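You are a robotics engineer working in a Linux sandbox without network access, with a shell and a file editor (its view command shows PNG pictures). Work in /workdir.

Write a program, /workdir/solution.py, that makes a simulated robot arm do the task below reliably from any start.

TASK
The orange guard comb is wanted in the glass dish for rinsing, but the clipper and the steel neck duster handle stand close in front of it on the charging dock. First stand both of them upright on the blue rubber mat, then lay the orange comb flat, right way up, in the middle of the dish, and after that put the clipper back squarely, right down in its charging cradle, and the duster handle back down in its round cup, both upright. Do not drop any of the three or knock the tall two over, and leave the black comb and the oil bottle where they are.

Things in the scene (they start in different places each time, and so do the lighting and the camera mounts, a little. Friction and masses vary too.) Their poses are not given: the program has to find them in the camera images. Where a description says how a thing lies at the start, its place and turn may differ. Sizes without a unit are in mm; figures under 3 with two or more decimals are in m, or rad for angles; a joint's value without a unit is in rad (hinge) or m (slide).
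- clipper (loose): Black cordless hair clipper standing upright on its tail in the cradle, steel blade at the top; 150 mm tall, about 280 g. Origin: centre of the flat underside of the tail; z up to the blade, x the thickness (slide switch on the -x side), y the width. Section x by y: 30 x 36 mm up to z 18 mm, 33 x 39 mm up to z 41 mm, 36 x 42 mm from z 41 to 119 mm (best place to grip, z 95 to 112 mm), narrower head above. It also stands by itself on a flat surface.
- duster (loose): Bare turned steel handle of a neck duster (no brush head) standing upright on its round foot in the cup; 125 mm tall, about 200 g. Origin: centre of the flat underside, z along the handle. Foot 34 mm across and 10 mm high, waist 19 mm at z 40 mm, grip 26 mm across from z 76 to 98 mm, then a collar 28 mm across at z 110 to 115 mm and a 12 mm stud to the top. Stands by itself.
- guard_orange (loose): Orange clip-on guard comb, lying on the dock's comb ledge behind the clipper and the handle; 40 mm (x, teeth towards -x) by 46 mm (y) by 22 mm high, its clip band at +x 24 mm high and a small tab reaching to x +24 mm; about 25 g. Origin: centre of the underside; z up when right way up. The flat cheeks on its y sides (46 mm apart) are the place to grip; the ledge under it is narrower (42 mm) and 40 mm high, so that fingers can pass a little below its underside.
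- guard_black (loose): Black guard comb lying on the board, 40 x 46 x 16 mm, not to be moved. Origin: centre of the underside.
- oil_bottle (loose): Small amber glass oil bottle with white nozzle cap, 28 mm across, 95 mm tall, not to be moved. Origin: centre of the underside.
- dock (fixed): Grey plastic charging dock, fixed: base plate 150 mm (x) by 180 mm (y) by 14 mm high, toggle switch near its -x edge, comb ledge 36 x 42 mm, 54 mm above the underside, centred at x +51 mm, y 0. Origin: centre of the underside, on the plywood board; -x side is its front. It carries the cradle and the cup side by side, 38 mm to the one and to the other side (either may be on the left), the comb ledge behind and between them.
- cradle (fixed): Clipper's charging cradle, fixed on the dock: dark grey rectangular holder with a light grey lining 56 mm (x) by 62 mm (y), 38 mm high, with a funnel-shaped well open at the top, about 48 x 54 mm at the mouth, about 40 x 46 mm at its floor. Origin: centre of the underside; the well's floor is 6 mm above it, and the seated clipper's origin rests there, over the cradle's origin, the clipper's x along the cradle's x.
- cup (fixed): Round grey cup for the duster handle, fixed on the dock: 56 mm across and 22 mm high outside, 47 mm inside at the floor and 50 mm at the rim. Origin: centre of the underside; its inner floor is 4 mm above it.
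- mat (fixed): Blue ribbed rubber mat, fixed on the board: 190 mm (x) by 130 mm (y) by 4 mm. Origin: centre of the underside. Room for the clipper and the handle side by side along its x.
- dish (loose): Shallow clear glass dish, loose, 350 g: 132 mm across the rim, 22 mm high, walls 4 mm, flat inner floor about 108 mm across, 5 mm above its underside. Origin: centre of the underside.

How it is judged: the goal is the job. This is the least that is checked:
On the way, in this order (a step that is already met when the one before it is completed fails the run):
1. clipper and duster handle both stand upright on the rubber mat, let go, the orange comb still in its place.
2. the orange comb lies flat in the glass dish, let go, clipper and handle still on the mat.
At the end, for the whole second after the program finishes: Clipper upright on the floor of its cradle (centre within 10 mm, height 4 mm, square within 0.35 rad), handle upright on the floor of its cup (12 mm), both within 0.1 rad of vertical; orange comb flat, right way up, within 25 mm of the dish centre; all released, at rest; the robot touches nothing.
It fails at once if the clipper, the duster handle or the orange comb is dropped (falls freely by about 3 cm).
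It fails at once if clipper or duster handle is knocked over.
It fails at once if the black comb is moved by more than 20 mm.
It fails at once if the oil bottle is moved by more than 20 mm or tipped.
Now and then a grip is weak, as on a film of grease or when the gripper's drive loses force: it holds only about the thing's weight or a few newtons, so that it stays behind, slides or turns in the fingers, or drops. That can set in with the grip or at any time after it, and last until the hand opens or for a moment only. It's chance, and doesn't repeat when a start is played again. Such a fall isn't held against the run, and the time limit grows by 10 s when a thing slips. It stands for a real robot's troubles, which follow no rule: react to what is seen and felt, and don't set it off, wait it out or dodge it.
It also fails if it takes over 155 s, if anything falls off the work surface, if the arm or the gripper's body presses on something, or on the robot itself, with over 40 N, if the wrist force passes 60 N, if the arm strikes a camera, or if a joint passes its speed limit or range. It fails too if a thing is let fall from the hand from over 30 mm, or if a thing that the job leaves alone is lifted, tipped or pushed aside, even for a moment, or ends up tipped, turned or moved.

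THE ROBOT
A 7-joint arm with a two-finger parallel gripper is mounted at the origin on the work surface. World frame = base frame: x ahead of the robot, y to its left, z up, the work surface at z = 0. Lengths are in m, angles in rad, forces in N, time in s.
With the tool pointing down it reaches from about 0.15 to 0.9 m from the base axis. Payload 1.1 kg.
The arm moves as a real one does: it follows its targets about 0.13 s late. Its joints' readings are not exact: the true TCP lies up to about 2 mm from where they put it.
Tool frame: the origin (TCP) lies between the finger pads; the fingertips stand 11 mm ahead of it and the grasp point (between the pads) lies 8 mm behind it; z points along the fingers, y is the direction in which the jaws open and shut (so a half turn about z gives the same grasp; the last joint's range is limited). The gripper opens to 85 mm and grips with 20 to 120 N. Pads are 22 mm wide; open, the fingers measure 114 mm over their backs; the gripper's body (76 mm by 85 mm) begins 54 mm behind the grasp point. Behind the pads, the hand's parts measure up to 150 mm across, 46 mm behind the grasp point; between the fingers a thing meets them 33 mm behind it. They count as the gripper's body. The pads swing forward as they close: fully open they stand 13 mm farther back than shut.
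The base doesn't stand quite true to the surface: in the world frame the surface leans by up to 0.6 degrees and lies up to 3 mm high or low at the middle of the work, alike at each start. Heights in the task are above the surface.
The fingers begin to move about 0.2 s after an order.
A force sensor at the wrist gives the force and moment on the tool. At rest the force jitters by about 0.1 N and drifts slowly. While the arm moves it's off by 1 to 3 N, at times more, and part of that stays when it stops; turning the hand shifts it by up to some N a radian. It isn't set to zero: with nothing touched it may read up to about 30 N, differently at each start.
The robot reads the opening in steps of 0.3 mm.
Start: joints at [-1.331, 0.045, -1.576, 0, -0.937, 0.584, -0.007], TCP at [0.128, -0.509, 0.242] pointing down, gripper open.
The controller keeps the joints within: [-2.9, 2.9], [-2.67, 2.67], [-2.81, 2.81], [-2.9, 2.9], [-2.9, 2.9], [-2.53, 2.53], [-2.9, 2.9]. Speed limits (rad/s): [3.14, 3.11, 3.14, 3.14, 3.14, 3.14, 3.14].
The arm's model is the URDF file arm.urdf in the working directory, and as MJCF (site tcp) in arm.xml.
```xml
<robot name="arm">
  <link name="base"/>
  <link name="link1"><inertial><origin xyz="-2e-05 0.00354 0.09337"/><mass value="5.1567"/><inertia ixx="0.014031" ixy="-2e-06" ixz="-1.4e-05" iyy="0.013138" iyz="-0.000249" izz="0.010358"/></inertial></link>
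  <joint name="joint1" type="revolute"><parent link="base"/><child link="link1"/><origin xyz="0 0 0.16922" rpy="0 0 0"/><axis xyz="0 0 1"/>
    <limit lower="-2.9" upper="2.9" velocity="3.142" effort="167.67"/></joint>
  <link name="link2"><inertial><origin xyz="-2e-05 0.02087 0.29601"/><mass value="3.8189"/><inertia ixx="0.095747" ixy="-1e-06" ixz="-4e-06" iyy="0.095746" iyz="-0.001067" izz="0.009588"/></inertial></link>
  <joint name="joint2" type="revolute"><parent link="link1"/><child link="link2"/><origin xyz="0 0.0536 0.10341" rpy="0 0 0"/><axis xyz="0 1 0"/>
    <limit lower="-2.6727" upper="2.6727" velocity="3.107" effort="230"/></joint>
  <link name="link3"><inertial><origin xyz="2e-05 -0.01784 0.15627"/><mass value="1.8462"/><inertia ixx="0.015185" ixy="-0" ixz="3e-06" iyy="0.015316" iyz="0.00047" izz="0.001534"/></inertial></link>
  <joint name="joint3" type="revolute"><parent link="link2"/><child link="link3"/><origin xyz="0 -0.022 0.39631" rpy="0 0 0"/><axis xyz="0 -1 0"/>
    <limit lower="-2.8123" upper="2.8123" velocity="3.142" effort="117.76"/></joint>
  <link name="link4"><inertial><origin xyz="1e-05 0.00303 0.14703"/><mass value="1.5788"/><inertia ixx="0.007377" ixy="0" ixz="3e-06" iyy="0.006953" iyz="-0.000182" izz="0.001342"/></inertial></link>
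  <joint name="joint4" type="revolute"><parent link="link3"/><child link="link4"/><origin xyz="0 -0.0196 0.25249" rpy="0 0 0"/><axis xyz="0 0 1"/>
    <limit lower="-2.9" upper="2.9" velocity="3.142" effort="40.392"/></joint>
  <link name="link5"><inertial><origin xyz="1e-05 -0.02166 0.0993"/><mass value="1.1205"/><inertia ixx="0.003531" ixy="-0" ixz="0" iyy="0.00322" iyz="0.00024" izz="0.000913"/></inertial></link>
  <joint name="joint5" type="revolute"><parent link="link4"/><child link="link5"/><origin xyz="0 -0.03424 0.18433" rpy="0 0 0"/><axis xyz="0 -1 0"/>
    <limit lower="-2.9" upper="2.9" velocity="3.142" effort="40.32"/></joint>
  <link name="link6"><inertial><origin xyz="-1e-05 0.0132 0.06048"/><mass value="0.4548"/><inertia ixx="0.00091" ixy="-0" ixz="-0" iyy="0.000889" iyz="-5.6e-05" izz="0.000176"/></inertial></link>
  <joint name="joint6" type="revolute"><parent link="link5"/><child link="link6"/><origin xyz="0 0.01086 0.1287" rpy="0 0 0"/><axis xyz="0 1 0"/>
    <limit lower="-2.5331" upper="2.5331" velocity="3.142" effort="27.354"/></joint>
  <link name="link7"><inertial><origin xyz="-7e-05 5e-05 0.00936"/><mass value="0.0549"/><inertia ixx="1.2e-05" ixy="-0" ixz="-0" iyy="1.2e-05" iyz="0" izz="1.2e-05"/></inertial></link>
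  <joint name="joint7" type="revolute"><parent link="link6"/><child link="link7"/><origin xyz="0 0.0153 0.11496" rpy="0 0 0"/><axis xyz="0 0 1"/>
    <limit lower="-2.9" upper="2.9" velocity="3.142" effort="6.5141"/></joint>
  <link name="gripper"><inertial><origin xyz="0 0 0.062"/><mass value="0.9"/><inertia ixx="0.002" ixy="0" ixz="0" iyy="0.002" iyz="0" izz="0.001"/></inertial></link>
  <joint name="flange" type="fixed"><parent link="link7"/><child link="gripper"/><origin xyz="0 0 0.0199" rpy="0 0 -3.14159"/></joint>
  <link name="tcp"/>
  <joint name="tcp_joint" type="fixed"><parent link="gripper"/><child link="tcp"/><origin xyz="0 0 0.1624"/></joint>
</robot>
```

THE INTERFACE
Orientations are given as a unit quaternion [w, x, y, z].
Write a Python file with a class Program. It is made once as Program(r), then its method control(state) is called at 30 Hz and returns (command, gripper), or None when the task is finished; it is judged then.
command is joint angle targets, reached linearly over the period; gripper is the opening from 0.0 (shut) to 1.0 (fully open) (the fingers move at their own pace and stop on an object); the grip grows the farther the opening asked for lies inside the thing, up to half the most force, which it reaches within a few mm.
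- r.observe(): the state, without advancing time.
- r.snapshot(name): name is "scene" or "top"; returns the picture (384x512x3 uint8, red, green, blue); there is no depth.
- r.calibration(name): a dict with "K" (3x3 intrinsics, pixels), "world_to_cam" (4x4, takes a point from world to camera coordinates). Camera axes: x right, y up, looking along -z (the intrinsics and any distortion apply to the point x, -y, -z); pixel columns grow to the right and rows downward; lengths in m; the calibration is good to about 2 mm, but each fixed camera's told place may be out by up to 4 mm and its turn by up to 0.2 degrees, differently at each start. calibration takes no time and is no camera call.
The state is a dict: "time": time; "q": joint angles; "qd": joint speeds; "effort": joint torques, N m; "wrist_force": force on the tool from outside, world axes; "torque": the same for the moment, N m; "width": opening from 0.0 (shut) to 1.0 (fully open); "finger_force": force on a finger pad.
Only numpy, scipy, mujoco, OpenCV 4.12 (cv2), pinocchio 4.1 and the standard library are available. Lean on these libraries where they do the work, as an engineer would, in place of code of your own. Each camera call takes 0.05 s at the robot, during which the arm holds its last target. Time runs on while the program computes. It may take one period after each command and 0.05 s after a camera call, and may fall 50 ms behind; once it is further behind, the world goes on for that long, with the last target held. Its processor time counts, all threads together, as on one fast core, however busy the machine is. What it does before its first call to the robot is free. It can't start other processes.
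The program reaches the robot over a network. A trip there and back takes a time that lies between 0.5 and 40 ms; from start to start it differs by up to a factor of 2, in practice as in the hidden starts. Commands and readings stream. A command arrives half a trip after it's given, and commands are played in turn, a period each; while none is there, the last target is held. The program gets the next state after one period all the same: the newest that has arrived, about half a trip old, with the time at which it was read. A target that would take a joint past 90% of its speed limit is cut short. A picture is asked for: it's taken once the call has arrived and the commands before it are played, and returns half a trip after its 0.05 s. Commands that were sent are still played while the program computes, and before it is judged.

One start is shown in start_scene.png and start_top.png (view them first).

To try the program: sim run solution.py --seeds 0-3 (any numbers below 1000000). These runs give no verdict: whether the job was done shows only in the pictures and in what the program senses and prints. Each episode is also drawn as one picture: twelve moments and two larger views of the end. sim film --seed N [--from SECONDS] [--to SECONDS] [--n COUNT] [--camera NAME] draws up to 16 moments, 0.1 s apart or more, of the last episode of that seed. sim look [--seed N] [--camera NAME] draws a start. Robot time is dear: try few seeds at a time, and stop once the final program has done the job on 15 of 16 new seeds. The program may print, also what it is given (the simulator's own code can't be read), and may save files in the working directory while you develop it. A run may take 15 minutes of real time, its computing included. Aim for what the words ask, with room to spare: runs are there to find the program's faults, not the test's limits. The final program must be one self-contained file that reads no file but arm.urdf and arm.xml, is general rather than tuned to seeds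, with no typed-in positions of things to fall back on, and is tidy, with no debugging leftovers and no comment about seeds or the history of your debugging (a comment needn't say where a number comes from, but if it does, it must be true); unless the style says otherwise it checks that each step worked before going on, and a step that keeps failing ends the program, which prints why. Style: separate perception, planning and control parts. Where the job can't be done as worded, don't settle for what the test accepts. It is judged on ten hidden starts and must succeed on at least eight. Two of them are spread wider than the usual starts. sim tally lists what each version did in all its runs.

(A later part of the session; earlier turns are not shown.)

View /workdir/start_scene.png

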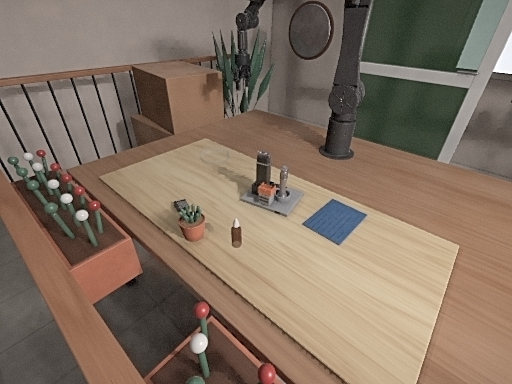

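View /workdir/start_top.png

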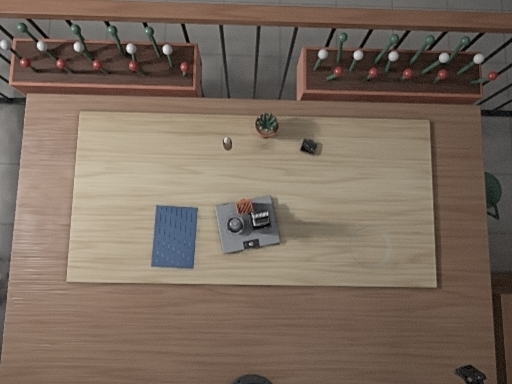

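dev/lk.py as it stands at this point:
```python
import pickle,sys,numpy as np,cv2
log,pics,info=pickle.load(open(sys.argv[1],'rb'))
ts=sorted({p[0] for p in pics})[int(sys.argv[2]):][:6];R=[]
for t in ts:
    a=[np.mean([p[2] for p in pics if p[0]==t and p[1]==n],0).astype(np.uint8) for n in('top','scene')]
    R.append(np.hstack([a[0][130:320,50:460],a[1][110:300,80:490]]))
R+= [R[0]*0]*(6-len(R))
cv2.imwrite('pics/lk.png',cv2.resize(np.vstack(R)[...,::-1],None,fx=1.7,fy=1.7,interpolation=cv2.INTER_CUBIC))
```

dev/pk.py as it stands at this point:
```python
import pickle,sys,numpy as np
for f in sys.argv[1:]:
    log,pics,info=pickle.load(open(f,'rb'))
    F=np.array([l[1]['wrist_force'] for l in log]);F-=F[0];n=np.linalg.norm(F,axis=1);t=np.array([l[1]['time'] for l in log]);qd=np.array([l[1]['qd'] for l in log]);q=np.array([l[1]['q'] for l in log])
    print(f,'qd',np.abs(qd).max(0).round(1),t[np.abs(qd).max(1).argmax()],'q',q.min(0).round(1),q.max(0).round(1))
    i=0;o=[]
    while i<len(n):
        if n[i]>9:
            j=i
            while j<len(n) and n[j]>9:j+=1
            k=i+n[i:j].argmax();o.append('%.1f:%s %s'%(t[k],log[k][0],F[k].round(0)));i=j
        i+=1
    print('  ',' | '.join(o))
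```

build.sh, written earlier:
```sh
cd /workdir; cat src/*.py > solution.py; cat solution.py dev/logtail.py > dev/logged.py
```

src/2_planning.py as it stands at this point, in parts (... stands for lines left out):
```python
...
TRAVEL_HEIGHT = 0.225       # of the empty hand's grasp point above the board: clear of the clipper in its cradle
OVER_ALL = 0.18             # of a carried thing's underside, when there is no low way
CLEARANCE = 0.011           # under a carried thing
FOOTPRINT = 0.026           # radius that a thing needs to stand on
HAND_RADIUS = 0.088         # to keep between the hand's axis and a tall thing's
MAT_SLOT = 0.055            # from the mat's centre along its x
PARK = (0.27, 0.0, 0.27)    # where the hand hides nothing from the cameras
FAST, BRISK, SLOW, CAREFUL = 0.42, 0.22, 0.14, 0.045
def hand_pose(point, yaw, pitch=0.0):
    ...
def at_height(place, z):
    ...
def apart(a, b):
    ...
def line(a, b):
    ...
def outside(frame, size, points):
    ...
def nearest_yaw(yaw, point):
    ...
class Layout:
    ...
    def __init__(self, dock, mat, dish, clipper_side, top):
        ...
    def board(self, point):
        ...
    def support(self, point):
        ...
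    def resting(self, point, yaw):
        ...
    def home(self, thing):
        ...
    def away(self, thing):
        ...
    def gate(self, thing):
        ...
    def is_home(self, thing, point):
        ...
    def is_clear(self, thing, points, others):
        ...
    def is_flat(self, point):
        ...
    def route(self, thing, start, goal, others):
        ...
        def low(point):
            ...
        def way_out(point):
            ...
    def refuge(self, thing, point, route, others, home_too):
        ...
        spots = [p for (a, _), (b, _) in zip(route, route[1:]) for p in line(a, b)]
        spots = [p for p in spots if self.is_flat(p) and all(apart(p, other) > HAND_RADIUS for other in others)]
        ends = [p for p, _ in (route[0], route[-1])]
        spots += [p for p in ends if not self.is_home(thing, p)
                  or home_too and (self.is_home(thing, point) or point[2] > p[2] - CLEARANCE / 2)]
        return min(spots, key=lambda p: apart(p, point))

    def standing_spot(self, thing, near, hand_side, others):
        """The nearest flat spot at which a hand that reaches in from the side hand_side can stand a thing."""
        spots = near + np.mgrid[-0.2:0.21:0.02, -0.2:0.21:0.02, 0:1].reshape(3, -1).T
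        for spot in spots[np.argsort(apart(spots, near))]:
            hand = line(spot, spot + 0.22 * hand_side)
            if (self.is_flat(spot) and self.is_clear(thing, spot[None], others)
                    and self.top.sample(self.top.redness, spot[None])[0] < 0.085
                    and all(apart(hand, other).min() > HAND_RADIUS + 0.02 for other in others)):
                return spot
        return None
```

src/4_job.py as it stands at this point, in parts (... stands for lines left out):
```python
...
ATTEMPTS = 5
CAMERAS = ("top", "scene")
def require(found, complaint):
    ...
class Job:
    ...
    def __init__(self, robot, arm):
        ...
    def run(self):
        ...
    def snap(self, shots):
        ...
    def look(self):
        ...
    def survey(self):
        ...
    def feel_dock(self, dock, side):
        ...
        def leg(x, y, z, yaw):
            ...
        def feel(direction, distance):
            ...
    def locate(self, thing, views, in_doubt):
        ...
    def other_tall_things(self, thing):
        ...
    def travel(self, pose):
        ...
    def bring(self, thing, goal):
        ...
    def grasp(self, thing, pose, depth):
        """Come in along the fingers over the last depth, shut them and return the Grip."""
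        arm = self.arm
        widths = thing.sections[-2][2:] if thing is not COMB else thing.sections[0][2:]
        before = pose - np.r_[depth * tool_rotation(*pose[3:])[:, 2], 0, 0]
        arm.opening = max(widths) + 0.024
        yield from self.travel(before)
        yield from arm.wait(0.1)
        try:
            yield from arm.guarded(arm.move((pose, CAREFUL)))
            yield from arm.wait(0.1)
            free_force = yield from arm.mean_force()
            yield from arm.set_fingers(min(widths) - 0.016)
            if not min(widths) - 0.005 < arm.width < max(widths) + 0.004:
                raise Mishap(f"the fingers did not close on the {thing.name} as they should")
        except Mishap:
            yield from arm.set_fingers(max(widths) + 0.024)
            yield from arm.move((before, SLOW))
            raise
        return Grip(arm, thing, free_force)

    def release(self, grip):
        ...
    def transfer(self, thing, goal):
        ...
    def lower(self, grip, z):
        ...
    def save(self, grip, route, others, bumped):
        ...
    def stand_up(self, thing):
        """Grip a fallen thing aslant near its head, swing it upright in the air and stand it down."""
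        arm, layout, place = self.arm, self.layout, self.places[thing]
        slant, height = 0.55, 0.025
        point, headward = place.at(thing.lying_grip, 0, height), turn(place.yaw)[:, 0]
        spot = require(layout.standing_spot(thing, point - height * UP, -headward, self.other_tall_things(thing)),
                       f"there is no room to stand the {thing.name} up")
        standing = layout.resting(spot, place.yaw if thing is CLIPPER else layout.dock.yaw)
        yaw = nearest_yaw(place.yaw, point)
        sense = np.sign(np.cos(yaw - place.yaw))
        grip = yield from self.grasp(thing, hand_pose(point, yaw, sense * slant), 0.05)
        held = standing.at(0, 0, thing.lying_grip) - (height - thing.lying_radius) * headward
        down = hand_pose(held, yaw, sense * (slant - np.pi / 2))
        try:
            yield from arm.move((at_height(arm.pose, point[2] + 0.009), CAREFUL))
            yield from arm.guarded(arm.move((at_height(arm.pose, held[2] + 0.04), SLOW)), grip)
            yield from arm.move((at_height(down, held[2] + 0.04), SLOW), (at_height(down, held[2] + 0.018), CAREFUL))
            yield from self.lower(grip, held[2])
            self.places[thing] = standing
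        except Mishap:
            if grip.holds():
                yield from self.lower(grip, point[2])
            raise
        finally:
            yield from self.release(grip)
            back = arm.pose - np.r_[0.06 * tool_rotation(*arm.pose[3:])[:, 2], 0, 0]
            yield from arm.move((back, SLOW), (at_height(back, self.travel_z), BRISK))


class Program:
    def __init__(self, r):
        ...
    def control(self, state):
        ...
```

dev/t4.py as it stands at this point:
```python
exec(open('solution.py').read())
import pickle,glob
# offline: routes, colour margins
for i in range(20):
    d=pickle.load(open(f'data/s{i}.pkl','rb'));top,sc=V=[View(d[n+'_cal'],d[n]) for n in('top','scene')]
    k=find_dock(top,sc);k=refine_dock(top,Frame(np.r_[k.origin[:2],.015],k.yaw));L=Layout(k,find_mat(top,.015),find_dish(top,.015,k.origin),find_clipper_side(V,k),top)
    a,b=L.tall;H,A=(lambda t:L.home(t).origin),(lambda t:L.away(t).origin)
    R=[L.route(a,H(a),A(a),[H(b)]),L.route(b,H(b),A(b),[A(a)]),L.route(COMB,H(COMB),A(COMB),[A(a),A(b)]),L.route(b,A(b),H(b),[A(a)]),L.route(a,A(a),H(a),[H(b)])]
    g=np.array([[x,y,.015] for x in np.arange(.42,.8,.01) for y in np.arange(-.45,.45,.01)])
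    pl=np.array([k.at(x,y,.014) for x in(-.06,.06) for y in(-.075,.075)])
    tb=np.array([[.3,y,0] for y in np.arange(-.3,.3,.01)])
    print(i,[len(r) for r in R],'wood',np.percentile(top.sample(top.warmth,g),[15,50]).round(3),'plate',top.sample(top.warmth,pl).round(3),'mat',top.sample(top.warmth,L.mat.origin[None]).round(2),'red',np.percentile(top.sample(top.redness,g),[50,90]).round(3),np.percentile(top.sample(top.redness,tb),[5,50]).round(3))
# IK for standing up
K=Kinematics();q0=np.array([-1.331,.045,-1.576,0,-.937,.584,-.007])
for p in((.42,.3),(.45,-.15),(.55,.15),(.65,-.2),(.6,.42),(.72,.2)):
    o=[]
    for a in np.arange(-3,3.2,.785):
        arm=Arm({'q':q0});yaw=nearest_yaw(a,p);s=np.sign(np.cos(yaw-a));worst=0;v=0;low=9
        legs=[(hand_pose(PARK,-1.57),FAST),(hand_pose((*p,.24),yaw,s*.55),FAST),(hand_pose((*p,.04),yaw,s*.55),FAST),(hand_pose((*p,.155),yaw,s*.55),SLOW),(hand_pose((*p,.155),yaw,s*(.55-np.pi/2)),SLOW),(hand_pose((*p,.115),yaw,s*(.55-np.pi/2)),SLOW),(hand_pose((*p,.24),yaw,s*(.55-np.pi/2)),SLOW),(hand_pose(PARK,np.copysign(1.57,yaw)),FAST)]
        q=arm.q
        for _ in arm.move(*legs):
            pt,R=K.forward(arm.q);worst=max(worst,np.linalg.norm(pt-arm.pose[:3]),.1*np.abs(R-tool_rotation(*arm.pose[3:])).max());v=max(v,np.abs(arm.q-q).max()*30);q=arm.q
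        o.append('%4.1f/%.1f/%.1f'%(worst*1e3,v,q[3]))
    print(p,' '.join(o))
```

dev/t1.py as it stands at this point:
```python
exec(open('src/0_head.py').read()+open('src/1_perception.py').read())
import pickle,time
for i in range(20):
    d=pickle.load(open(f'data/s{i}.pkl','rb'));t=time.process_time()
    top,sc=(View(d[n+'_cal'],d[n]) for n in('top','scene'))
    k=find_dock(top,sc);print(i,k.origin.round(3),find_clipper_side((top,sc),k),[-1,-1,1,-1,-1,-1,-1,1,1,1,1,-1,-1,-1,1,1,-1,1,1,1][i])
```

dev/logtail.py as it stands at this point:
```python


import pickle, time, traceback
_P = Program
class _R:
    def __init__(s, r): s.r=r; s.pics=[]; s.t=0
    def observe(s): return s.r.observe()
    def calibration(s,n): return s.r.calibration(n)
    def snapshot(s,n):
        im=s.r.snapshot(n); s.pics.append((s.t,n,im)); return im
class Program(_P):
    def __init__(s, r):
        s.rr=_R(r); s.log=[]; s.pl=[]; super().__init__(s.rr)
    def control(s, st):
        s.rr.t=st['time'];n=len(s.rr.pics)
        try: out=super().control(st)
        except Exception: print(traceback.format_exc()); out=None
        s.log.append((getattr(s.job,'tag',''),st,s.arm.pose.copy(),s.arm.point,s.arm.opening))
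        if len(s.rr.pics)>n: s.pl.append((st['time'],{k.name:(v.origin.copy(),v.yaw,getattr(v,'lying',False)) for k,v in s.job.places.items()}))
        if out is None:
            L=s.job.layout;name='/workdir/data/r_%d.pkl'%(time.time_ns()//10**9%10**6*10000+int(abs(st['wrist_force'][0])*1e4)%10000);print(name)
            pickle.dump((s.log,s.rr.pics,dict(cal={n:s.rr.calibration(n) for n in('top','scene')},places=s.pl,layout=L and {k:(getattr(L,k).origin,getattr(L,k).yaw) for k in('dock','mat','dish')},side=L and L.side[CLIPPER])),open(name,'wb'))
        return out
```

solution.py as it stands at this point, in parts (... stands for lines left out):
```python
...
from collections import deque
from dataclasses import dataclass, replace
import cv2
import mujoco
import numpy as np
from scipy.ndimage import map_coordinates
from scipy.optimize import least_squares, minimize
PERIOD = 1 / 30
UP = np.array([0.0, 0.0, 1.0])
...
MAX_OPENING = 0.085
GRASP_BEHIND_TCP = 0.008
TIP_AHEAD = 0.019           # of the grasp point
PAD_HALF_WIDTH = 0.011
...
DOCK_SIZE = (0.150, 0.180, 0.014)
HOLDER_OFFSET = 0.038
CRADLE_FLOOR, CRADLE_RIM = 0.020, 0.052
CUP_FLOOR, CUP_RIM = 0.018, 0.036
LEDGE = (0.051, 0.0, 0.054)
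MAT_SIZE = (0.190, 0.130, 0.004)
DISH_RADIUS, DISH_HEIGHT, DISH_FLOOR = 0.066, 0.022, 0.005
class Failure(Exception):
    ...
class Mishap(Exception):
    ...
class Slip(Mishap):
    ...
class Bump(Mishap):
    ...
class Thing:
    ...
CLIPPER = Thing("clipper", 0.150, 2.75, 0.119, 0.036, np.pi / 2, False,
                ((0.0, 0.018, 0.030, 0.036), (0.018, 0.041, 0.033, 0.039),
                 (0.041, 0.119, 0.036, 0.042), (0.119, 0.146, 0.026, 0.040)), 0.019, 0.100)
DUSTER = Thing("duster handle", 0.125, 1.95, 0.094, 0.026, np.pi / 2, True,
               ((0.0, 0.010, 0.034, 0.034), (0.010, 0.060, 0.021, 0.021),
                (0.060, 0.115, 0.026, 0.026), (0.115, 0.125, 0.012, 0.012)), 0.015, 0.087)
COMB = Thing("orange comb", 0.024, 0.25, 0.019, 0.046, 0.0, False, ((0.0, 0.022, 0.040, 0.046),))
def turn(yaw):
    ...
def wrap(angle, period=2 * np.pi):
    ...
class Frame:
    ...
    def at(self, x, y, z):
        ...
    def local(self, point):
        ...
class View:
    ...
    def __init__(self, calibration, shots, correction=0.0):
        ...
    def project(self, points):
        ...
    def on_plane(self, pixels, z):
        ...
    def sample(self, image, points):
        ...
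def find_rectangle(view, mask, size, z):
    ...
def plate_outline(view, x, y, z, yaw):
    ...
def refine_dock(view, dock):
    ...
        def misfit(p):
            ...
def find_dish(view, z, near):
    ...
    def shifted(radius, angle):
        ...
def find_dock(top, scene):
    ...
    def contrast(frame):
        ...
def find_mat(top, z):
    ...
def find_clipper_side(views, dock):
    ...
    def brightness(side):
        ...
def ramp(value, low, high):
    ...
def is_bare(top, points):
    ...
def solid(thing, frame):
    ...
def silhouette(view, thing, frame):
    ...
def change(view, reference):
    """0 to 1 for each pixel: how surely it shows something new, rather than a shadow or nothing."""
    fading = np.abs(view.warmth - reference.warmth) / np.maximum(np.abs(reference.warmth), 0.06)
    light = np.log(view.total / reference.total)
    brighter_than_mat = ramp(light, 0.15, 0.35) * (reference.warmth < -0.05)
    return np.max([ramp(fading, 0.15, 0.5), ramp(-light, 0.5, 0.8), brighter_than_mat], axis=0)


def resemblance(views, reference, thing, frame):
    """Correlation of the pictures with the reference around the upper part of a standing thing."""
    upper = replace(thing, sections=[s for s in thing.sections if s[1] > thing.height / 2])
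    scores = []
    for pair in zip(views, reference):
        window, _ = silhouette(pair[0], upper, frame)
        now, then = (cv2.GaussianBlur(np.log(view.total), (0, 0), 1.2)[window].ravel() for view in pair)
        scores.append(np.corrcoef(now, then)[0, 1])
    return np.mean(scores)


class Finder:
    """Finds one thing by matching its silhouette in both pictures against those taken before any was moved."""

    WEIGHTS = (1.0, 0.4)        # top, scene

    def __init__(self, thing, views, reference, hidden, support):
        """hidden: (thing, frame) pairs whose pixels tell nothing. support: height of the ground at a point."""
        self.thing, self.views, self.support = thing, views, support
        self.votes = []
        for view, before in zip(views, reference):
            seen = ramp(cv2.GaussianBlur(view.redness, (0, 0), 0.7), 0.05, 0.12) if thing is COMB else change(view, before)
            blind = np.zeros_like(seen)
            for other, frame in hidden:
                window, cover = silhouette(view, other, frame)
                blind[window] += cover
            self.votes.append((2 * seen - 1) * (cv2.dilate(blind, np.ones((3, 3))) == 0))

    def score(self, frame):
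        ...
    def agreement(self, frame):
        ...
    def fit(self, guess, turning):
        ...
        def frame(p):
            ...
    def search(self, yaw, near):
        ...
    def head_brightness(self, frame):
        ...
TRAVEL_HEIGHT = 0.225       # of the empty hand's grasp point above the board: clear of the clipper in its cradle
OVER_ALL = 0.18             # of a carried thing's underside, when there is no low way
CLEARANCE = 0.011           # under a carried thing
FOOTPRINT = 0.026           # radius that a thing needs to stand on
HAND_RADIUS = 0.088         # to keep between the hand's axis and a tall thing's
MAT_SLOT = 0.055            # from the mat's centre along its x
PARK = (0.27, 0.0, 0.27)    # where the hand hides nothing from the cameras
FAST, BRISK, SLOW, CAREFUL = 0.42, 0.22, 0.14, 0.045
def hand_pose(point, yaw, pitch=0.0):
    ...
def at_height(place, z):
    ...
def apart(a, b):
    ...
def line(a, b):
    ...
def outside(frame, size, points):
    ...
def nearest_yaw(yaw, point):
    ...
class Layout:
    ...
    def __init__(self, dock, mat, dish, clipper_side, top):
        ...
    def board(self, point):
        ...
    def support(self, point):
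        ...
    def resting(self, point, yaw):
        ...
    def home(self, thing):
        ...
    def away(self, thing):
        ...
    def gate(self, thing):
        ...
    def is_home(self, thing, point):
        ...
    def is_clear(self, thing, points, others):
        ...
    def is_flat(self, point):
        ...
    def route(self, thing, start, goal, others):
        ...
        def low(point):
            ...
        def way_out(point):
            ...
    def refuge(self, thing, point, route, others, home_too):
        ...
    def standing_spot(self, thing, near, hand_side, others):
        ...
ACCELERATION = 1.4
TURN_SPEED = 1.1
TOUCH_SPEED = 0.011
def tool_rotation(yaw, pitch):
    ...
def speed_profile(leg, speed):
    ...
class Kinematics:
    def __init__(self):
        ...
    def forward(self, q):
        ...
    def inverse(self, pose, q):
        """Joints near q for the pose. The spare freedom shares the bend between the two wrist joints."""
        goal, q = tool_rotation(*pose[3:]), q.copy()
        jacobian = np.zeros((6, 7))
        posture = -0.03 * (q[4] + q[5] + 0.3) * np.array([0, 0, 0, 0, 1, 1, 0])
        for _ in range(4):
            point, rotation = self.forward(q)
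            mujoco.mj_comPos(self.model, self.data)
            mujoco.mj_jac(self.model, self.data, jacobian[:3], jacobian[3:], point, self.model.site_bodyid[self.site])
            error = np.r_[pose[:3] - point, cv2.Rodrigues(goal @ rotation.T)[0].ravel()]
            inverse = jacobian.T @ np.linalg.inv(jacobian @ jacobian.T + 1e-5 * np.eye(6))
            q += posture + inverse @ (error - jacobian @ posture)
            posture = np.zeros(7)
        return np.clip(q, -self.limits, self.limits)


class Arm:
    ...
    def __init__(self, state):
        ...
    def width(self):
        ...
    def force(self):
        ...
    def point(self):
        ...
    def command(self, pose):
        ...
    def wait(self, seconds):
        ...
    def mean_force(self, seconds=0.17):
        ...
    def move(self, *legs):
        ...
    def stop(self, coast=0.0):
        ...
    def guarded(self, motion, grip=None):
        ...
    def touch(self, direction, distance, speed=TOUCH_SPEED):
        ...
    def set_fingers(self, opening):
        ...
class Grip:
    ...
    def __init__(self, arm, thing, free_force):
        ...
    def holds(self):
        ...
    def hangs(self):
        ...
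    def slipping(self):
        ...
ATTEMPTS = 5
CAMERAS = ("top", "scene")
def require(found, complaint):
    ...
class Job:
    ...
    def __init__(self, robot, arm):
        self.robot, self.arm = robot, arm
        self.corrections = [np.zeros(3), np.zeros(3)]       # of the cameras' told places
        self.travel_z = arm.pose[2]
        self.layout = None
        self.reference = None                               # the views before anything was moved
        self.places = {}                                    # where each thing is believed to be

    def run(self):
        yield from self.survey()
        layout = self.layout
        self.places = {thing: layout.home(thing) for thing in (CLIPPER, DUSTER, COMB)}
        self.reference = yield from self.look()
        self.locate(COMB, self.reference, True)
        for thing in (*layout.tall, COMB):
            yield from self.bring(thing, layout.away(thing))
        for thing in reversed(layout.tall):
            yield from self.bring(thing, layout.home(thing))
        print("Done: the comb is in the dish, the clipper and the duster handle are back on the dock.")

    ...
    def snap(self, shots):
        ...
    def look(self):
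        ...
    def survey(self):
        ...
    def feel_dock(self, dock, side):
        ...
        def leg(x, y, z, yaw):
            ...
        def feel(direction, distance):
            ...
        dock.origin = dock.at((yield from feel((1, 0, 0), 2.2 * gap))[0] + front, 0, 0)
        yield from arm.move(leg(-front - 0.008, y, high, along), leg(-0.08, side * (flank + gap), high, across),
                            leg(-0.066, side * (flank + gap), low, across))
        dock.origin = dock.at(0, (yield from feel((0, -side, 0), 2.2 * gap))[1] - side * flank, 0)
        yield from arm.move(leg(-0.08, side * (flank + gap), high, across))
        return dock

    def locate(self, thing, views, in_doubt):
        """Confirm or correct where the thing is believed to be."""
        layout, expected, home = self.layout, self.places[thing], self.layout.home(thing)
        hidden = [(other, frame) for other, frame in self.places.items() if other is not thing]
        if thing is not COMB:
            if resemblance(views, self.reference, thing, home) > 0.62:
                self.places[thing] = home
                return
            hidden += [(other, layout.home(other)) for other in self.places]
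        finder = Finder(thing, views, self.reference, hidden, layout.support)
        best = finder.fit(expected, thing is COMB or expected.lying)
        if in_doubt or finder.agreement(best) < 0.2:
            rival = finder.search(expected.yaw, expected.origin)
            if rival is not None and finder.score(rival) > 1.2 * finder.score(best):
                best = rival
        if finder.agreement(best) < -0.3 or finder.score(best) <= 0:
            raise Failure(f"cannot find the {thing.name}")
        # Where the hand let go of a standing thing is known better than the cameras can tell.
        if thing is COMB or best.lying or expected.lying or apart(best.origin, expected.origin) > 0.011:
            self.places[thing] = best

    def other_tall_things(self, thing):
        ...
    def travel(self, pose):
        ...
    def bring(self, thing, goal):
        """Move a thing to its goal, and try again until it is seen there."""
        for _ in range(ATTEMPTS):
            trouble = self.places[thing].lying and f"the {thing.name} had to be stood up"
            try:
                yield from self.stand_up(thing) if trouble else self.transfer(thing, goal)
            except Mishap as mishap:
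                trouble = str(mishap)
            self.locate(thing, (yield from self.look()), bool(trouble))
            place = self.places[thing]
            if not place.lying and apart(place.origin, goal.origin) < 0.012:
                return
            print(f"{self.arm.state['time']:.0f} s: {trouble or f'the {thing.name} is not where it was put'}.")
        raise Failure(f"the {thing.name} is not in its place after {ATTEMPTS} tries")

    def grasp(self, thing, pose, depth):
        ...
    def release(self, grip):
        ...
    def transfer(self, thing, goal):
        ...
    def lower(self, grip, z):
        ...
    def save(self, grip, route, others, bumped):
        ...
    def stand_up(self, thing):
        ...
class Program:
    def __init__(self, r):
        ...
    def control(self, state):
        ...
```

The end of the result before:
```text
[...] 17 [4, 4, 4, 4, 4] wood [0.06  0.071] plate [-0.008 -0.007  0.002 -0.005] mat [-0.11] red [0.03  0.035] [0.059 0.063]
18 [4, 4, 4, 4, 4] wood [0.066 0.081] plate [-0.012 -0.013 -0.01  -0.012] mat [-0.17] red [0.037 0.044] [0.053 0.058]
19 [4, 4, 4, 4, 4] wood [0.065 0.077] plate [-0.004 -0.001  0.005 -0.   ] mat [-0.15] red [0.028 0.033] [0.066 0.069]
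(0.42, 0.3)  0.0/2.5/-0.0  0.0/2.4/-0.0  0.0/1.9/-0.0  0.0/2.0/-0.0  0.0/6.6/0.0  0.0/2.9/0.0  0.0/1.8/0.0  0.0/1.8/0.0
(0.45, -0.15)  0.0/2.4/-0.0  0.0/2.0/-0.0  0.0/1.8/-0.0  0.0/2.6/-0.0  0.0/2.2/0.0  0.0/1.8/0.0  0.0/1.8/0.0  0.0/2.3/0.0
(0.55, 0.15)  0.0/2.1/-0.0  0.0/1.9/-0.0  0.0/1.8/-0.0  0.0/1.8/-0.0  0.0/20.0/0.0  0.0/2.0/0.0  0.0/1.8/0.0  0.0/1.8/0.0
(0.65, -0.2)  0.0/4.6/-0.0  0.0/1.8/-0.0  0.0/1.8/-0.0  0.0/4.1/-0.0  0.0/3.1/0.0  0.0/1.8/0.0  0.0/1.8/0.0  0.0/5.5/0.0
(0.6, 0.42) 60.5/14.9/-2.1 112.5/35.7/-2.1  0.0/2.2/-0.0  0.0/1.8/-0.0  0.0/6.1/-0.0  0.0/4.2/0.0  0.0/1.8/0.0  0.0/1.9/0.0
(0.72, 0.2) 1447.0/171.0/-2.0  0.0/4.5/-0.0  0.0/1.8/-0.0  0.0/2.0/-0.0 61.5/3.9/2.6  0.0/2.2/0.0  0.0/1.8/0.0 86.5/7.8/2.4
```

```bash
cd /workdir; python - <<'E'
s=open('src/2_planning.py').read()
s=s[:s.index("    def standing_spot")]+'''    def standing_spot(self, thing, near, heading, others):
        """The nearest flat spot at which a slanting hand can stand a thing, and the way the fingers point then.

        They point across the arm's plane, which keeps the wrist away from its singular pose.
        """
        heading = np.arctan2(near[1], near[0]) + np.pi / 2 + np.pi * (np.sin(heading - np.arctan2(near[1], near[0])) < 0)
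        spots = near + np.mgrid[-0.2:0.21:0.02, -0.2:0.21:0.02, 0:1].reshape(3, -1).T
        for spot in spots[np.argsort(apart(spots, near))]:
            hand = line(spot, spot - 0.25 * turn(heading)[:, 0])
            on_board = self.top.sample(self.top.redness, line(spot - (0.03, 0, 0), spot)).max() < 0.052
            if (on_board and self.is_flat(spot) and self.is_clear(thing, spot[None], others)
                    and all(apart(hand, other).min() > HAND_RADIUS + 0.02 for other in others)):
                return Frame(at_height(spot, self.support(spot)), heading)
        return None


'''
s=s.replace("        heading = np.arctan2(near[1], near[0]) + np.pi / 2 + np.pi * (np.sin(heading - np.arctan2(near[1], near[0])) < 0)\n","        radial = np.arctan2(near[1], near[0])\n        heading = radial + np.copysign(np.pi / 2, np.sin(heading - radial))\n")
open('src/2_planning.py','w').write(s)
s=open('src/4_job.py').read()
a=s.index("        slant, height = 0.55");b=s.index("        except Mishap:\n            if grip.holds()")
s=s[:a]+'''        slant, height = 0.5, 0.025
        point = place.at(thing.lying_grip, 0, height)
        spot = require(layout.standing_spot(thing, point - height * UP, place.yaw, self.other_tall_things(thing)),
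                       f"there is no room to stand the {thing.name} up")
        yaw = nearest_yaw(place.yaw, point)
        sense = np.sign(np.cos(yaw - place.yaw))
        grip = yield from self.grasp(thing, hand_pose(point, yaw, sense * slant), 0.05)
        held = spot.at(thing.lying_radius - height, 0, thing.lying_grip)
        turned = hand_pose(at_height(held, self.travel_z), yaw + wrap(spot.yaw - place.yaw), sense * slant)
        upright = np.r_[turned[:4], sense * (slant - np.pi / 2)]
        try:
            yield from arm.move((at_height(arm.pose, point[2] + 0.009), CAREFUL))
            yield from arm.guarded(arm.move((at_height(arm.pose, self.travel_z), BRISK)), grip)
            yield from arm.move((turned, BRISK), (upright, BRISK), (at_height(upright, held[2] + 0.02), SLOW))
            yield from self.lower(grip, held[2])
            self.places[thing] = Frame(spot.origin, spot.yaw if thing is CLIPPER else layout.dock.yaw)
'''+s[b:]
s=s.replace("yield from arm.move((back, SLOW), (at_height(back, self.travel_z), BRISK))","""above = at_height(back, self.travel_z + 0.02)
            yield from arm.move((back, SLOW), (above, BRISK), (np.r_[above[:4], 0.0], BRISK))""")
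open('src/4_job.py','w').write(s)
s=open('dev/t4.py').read()
s=s.replace("for i in range(20)","for i in range(0)")
a=s.index("        legs=[");b=s.index("        q=arm.q\n")
s=s[:a]+'''        r=np.arctan2(p[1],p[0]);y2=yaw+wrap(r+np.copysign(np.pi/2,np.sin(a-r))-a);P1,P2=s*.5,s*(.5-np.pi/2)
        legs=[(hand_pose(PARK,-1.57),FAST)]+[(hand_pose((*p,z),y,t),.3) for z,y,t in((.24,yaw,P1),(.04,yaw,P1),(.24,yaw,P1),(.24,y2,P1),(.24,y2,P2),(.11,y2,P2),(.26,y2,P2),(.26,y2,0))]+[(hand_pose(PARK,np.copysign(1.57,y2)),FAST)]
'''+s[b:]
open('dev/t4.py','w').write(s)
E
sh dev/build.sh; python dev/t4.py; sim run dev/logged.py --seeds 5-7,11 | grep -v drawn
```

```text
(0.42, 0.3)  0.0/1.8/-0.0  0.0/1.8/-0.0  0.0/1.8/-0.0  0.0/1.8/-0.0  0.0/1.8/-0.0  0.0/1.8/-0.0  0.0/1.8/-0.0  0.0/1.8/-0.0
(0.45, -0.15)  0.0/2.2/0.0  0.0/1.9/0.0  0.0/1.8/0.0  0.0/2.1/0.0  0.0/1.8/0.0  0.0/1.8/0.0  0.0/1.8/0.0  0.0/1.8/0.0
(0.55, 0.15)  0.0/1.8/-0.0  0.0/1.8/-0.0  0.0/1.8/-0.0  0.0/1.8/-0.0  0.0/1.8/-0.0  0.0/1.8/-0.0  0.0/1.8/-0.0  0.0/1.8/-0.0
(0.65, -0.2)  0.0/1.9/0.0  0.0/1.8/0.0  0.0/1.8/0.0  0.0/1.8/0.0  0.0/1.8/0.0  0.0/1.8/0.0  0.0/1.8/0.0  0.0/1.8/0.0
(0.6, 0.42)  0.0/1.8/-0.0  0.0/1.8/-0.0  0.0/1.8/-0.0  0.0/1.8/-0.0  0.0/1.8/-0.0  0.0/1.8/-0.0  0.0/1.8/-0.0  0.0/1.8/-0.0
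(0.72, 0.2)  0.0/1.8/-0.0  0.0/1.8/-0.0  0.0/1.8/-0.0  0.0/1.8/-0.0  0.0/2.1/-0.0  0.0/1.8/-0.0  0.0/1.8/-0.0  0.0/1.8/-0.0
seed 5: ran (105.98 s, 0.57 s of it while the program computed)
  peaks (forces smoothed over 0.04 s; joint_speed as a share of its limit): {'wrist_N': 28.04, 'joint_speed': 0.41}
  printed:
    32 s: the duster handle slipped.
    Done: the comb is in the dish, the clipper and the duster handle are back on the dock.
    /workdir/data/r_2171300443.pkl
seed 6: stopped at 72.58 s: the arm or the gripper's body pressed on something with over 40 N (72.58 s, 0.2 s of it while the program computed)
  peaks (forces smoothed over 0.04 s; joint_speed as a share of its limit): {'wrist_N': 50.26, 'joint_speed': 0.93}
  printed:
    62 s: the hand met something in its way.
seed 7: ran (89.53 s, 0.29 s of it while the program computed)
  peaks (forces smoothed over 0.04 s; joint_speed as a share of its limit): {'wrist_N': 25.83, 'joint_speed': 0.48}
  printed:
    Done: the comb is in the dish, the clipper and the duster handle are back on the dock.
    /workdir/data/r_2170910244.pkl
seed 11: ran (75.42 s, 0.43 s of it while the program computed)
  peaks (forces smoothed over 0.04 s; joint_speed as a share of its limit): {'wrist_N': 25.92, 'joint_speed': 0.57}
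  printed:
    Giving up: cannot find the duster handle.
    /workdir/data/r_2170822047.pkl
4 run
```

```bash
cd /workdir; sim film --seed 6 --from 56 --to 72.6 --n 16; python dev/lk.py data/r_2170822047.pkl 2; python dev/pk.py data/r_217*
```

View /workdir/pics/lk.png

```text
picture: /workdir/pics/part_0_6.png
data/r_2170822047.pkl qd [1.1 1.1 0.9 0.  0.4 0.4 1.8] 58.1167 q [-1.3 -0.7 -2.1 -0.  -1.1  0.4 -1.6] [ 0.5  0.3 -1.4  0.  -0.7  0.7  1.6]
   6.0: [-3. -1. 18.] | 12.4: [ 0. 10. -1.] | 16.5: [-1. -1. 13.] | 23.0: [-1. -0. 14.] | 41.7: [-2. -0.  9.] | 49.5: [-4.  0. 28.] | 55.0: [-2.  1. 13.] | 70.9: [-2.  0.  9.]
data/r_2170910244.pkl qd [1.1 1.1 0.9 0.  0.4 0.4 1.5] 58.8167 q [-1.3 -0.7 -2.1 -0.  -1.1  0.4 -1.6] [ 0.6  0.4 -1.3  0.  -0.7  0.7  1.6]
   6.3: [-3.  0. 16.] | 8.7: [-6.  4.  6.] | 12.4: [-2.  9. -1.] | 16.6: [-3. -1. 12.] | 36.4: [-2. -0. 15.] | 50.5: [-4.  1. 26.] | 55.5: [-2.  2. 13.] | 65.7: [-1. -2. 12.]
data/r_2171300443.pkl qd [1.1 1.1 0.9 0.  0.4 0.4 1.3] 74.4083 q [-1.3 -0.7 -2.1 -0.  -1.1  0.4 -1.9] [ 0.6  0.5 -1.3  0.  -0.7  0.7  1.7]
   5.9: [-3. -1. 16.] | 8.2: [-6.  2.  7.] | 15.8: [-2.  1. 14.] | 29.4: [-3. -0. 17.] | 36.8: [-2.  0. 11.] | 50.7: [-0. -2. 13.] | 64.0: [-6. -2. 28.] | 79.9: [ 0. -0. 11.] | 95.7: [-2.  1. 12.]
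```

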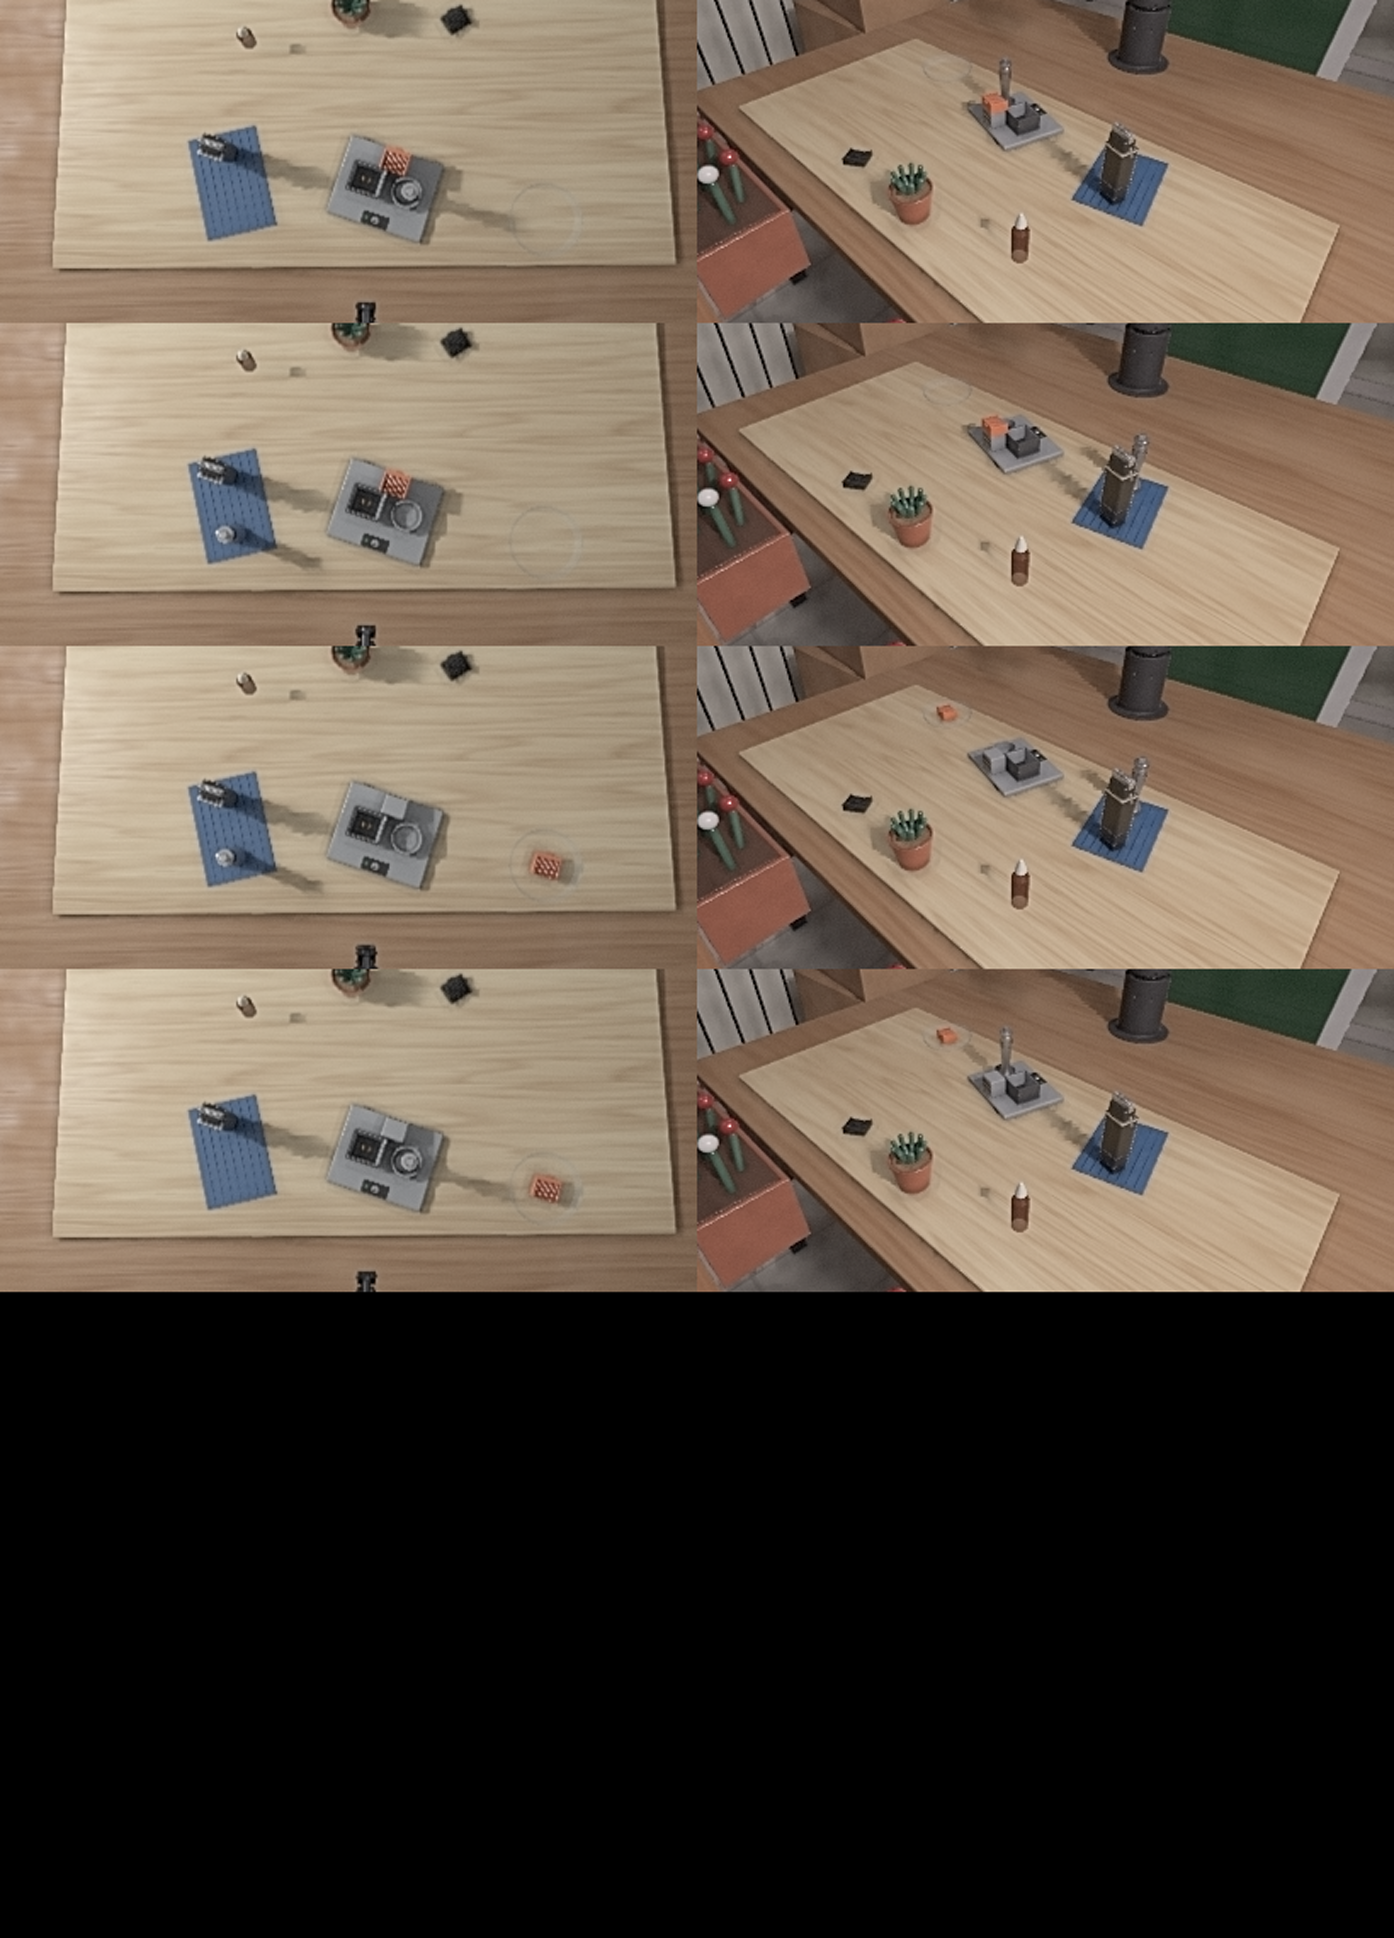

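View /workdir/pics/part_0_6.png

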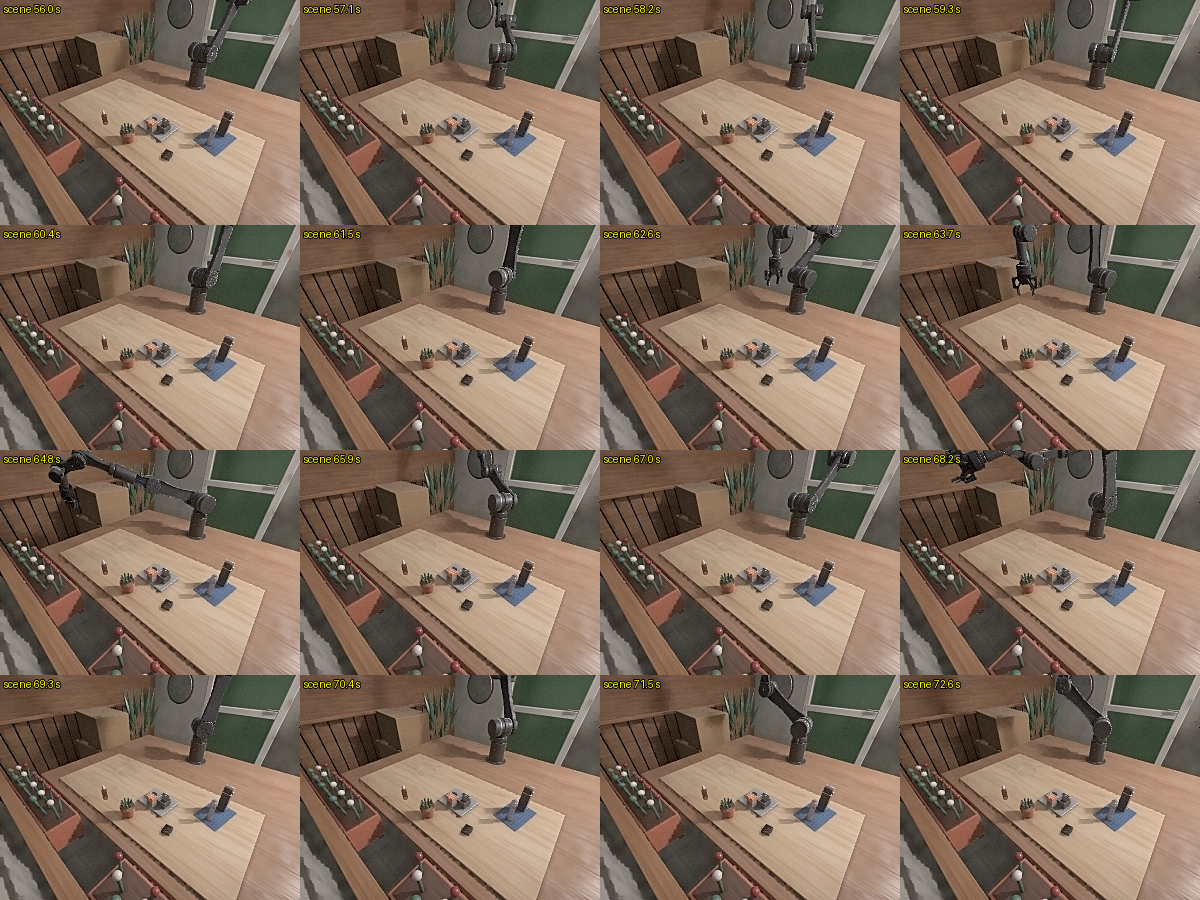

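```bash
cd /workdir; python - <<'E'
s=open('src/1_perception.py').read()
s=s.replace('''def resemblance(views, reference, thing, frame):
    """Correlation of the pictures with the reference around''','''def orange(view):
    """0 to 1 for each pixel."""
    return ramp(cv2.GaussianBlur(view.redness, (0, 0), 0.7), 0.05, 0.12)


def new_orange(view, reference, ledge):
    """As orange, but without the pots and the like: what was orange in the reference away from the ledge."""
    fixed = orange(reference)
    (rows, columns), _ = silhouette(view, COMB, ledge)
    fixed[rows.start - 4:rows.stop + 4, columns.start - 4:columns.stop + 4] = 0
    return orange(view) * (fixed < 0.6)


def resemblance(views, earlier, thing, frame):
    """Correlation of the pictures with earlier ones around''').replace("zip(views, reference):\n        window, _","zip(views, earlier):\n        window, _")
s=s.replace("def __init__(self, thing, views, reference, hidden, support):","def __init__(self, thing, home, views, reference, hidden, support):")
s=s.replace("ramp(cv2.GaussianBlur(view.redness, (0, 0), 0.7), 0.05, 0.12) if thing is COMB","new_orange(view, before, home) if thing is COMB")
open('src/1_perception.py','w').write(s)

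s=open('src/3_control.py').read()
s=s.replace('''        return np.clip(q, -self.limits, self.limits)
''','''        if np.linalg.norm(error) > 0.002 or np.any(np.abs(q) > self.limits):
            raise Failure(f"the arm cannot reach {pose.round(2)}")
        return q
''')
open('src/3_control.py','w').write(s)

s=open('src/4_job.py').read()
s=s.replace('''        self.places = {}  ''','''        self.views = None                                   # the latest views
        self.places = {}  ''')
s=s.replace('''        self.reference = yield from self.look()
        self.locate(COMB, self.reference, True)
''','''        self.reference = self.views = yield from self.look()
        self.locate(COMB, False)
''')
s=s.replace('''    def locate(self, thing, views, in_doubt):
        """Confirm or correct where the thing is believed to be."""
        layout, expected, home = self.layout, self.places[thing], self.layout.home(thing)
        hidden = [(other, frame) for other, frame in self.places.items() if other is not thing]
        if thing is not COMB:
            if resemblance(views, self.reference, thing, home) > 0.62:
                self.places[thing] = home
                return
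            hidden += [(other, layout.home(other)) for other in self.places]
        finder = Finder(thing, views, self.reference, hidden, layout.support)
''','''    def check(self, thing, was_home, in_doubt):
        """Take a new look after handling a thing, and update where it is."""
        earlier, self.views = self.views, (yield from self.look())
        home = self.layout.home(thing)
        if thing is not COMB:
            holder_unchanged = resemblance(self.views, earlier, thing, home) > 0.7
            stayed = was_home and holder_unchanged and in_doubt
            arrived = not was_home and not holder_unchanged and self.layout.is_home(thing, self.places[thing].origin)
            if stayed or arrived:
                self.places[thing] = home
                return
        self.locate(thing, in_doubt)

    def locate(self, thing, in_doubt):
        """Confirm or correct the believed place of the comb, or of a tall thing that is out of its holder."""
        layout, expected = self.layout, self.places[thing]
        hidden = [(other, frame) for other, frame in self.places.items() if other is not thing]
        if thing is not COMB:
            hidden += [(other, layout.home(other)) for other in self.places]
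        finder = Finder(thing, layout.home(thing), self.views, self.reference, hidden, layout.support)
''')
s=s.replace('''            trouble = self.places[thing].lying and f"the {thing.name} had to be stood up"
''','''            was_home = self.layout.is_home(thing, self.places[thing].origin)
            trouble = self.places[thing].lying and f"the {thing.name} had to be stood up"
''').replace("self.locate(thing, (yield from self.look()), bool(trouble))","yield from self.check(thing, was_home, bool(trouble))")
open('src/4_job.py','w').write(s)

s=open('dev/logtail.py').read()
s=s.replace("s.pl=[];","s.pl=[]; s.name='/workdir/data/r_%d.pkl'%(time.time_ns()//10**9%10**6*10000+int(abs(r.observe()['wrist_force'][0])*1e4)%10000);print(s.name);")
a=s.index("        if out is None:");b=s.index("            pickle.dump")
s=s[:a]+"        if out is None or len(s.rr.pics)>n:\n            L=s.job.layout;name=s.name\n"+s[b:]
s=s.replace("getattr(s.job,'tag','')","chain(s.steps)").replace("class _R:","""def chain(g):
    o=[]
    while g is not None and getattr(g,'gi_frame',None) is not None: o.append(g.__name__); g=g.gi_yieldfrom
    return '.'.join(o[2:])
class _R:""")
open('dev/logtail.py','w').write(s)
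E
sh dev/build.sh
cat > dev/t5.py <<'E'
exec(open('solution.py').read())
import pickle,glob,time,sys
T={t.name:t for t in(CLIPPER,DUSTER,COMB)}
def world(f):
    log,pics,info=pickle.load(open(f,'rb'));dock=Frame(*info['layout']['dock'])
    def views(t,c=(0,0)): return [View(info['cal'][n],[p[2] for p in pics if p[0]==t and p[1]==n],k) for n,k in zip(('top','scene'),c)]
    P=info['places'];c=[dock.origin-refine_dock(v,dock).origin for v in views(P[0][0])]
    L=Layout(dock,Frame(*info['layout']['mat']),Frame(*info['layout']['dish']),info['side'],views(P[0][0],c)[0])
    return L,[(t,views(t,c),{T[n]:Frame(*p) for n,p in pl.items()}) for t,pl in P[1:]]
if __name__=='__main__':
  for f in sys.argv[1:]:
    L,S=world(f);o=[]
    for k,((_,v0,p0),(t,v1,p1)) in enumerate(zip(S,S[1:])):
        for th in T.values():
            if apart(p0[th].origin,p1[th].origin)>.008:
                s=th.name[:2]
                if th is not COMB:s+=' r%.2f'%resemblance(v1,v0,th,L.home(th))
                if not L.is_home(th,p1[th].origin):
                    hid=[(a,b) for a,b in p1.items() if a is not th]+([(a,L.home(a)) for a in p1] if th is not COMB else [])
                    F=Finder(th,L.home(th),v1,S[0][1],hid,L.support);b=F.fit(p1[th],th is COMB);r=F.search(p1[th].yaw,p1[th].origin)
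                    s+=' a%.2f d%.0f'%(F.agreement(b),apart(b.origin,p1[th].origin)*1e3)+(' None' if r is None else ' R%.2f%s'%(F.score(r)/F.score(b),'L' if r.lying else ''))
                o.append(s)
    print(f[-9:-4],' | '.join(o))
E
python dev/t5.py data/r_*
```

```text
36120 du r0.29 a0.50 d4 R0.99 | cl r0.42 a0.77 d5 R0.99 | or a0.66 d1 R1.02 | cl r0.48 | du r0.35
36621 cl r0.09 a0.66 d5 R1.00 | du r0.18 a0.39 d3 R1.00 | or a0.61 d2 R0.97 | du r0.18 | cl r0.12
37393 cl r0.19 a0.60 d5 R1.01 | du r0.14 a0.31 d4 R1.03 | or a0.45 d2 R0.98 | du r0.15 | cl r0.24
39131 du r0.46 a0.39 d4 R1.00 | cl r0.12 a0.89 d8 R1.00 | or a0.64 d1 R1.01 | cl r0.18 | du r0.31
41579 cl r0.02 a0.66 d5 R0.99 | du r0.05 a0.41 d7 R0.98 | or a0.41 d3 R1.03 | du r0.20 | cl r0.01
43323 du r0.01 a0.28 d2 R1.00 | cl r0.28 a0.72 d6 R1.00 | or a0.76 d2 R0.97 | cl r0.27 | du r0.19
45419 du r0.15 a0.46 d5 R0.99 | cl r0.13 a0.92 d5 R0.99 | or a0.75 d3 R1.02 | cl r0.17 | du r0.40
52566 cl r0.47 a0.73 d5 R1.00 | du r0.03 a0.68 d6 R0.99 | or a0.73 d4 R1.02 | du r0.02 | cl r0.38
08101 du r0.42 a0.36 d3 R1.01 | cl r0.31 a0.91 d8 R1.00 | or a0.67 d1 R1.01 | cl r0.38 | du r0.45
09142 du r0.18 a0.59 d3 R1.01 | cl r-0.01 a0.87 d2 R0.99 | or a0.65 d2 R1.02 | cl r0.04 | du r0.29
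22047 cl r0.06 a0.82 d5 R1.00 | du r0.33 a0.35 d3 R1.00 | or a0.84 d1 R1.00 | du r0.35
10244 du r0.11 a0.49 d3 R1.00 | cl r0.13 a0.90 d5 R1.00 | or a0.79 d0 R1.00 | cl r0.15 | du r0.02
00443 du r0.05 a-0.06 d1 R1.00 | du r1.00 a0.25 d3 R1.00 | cl r0.28 a0.74 d7 R1.00 | or a0.81 d1 R1.00 | cl r0.30 | du r0.15
```

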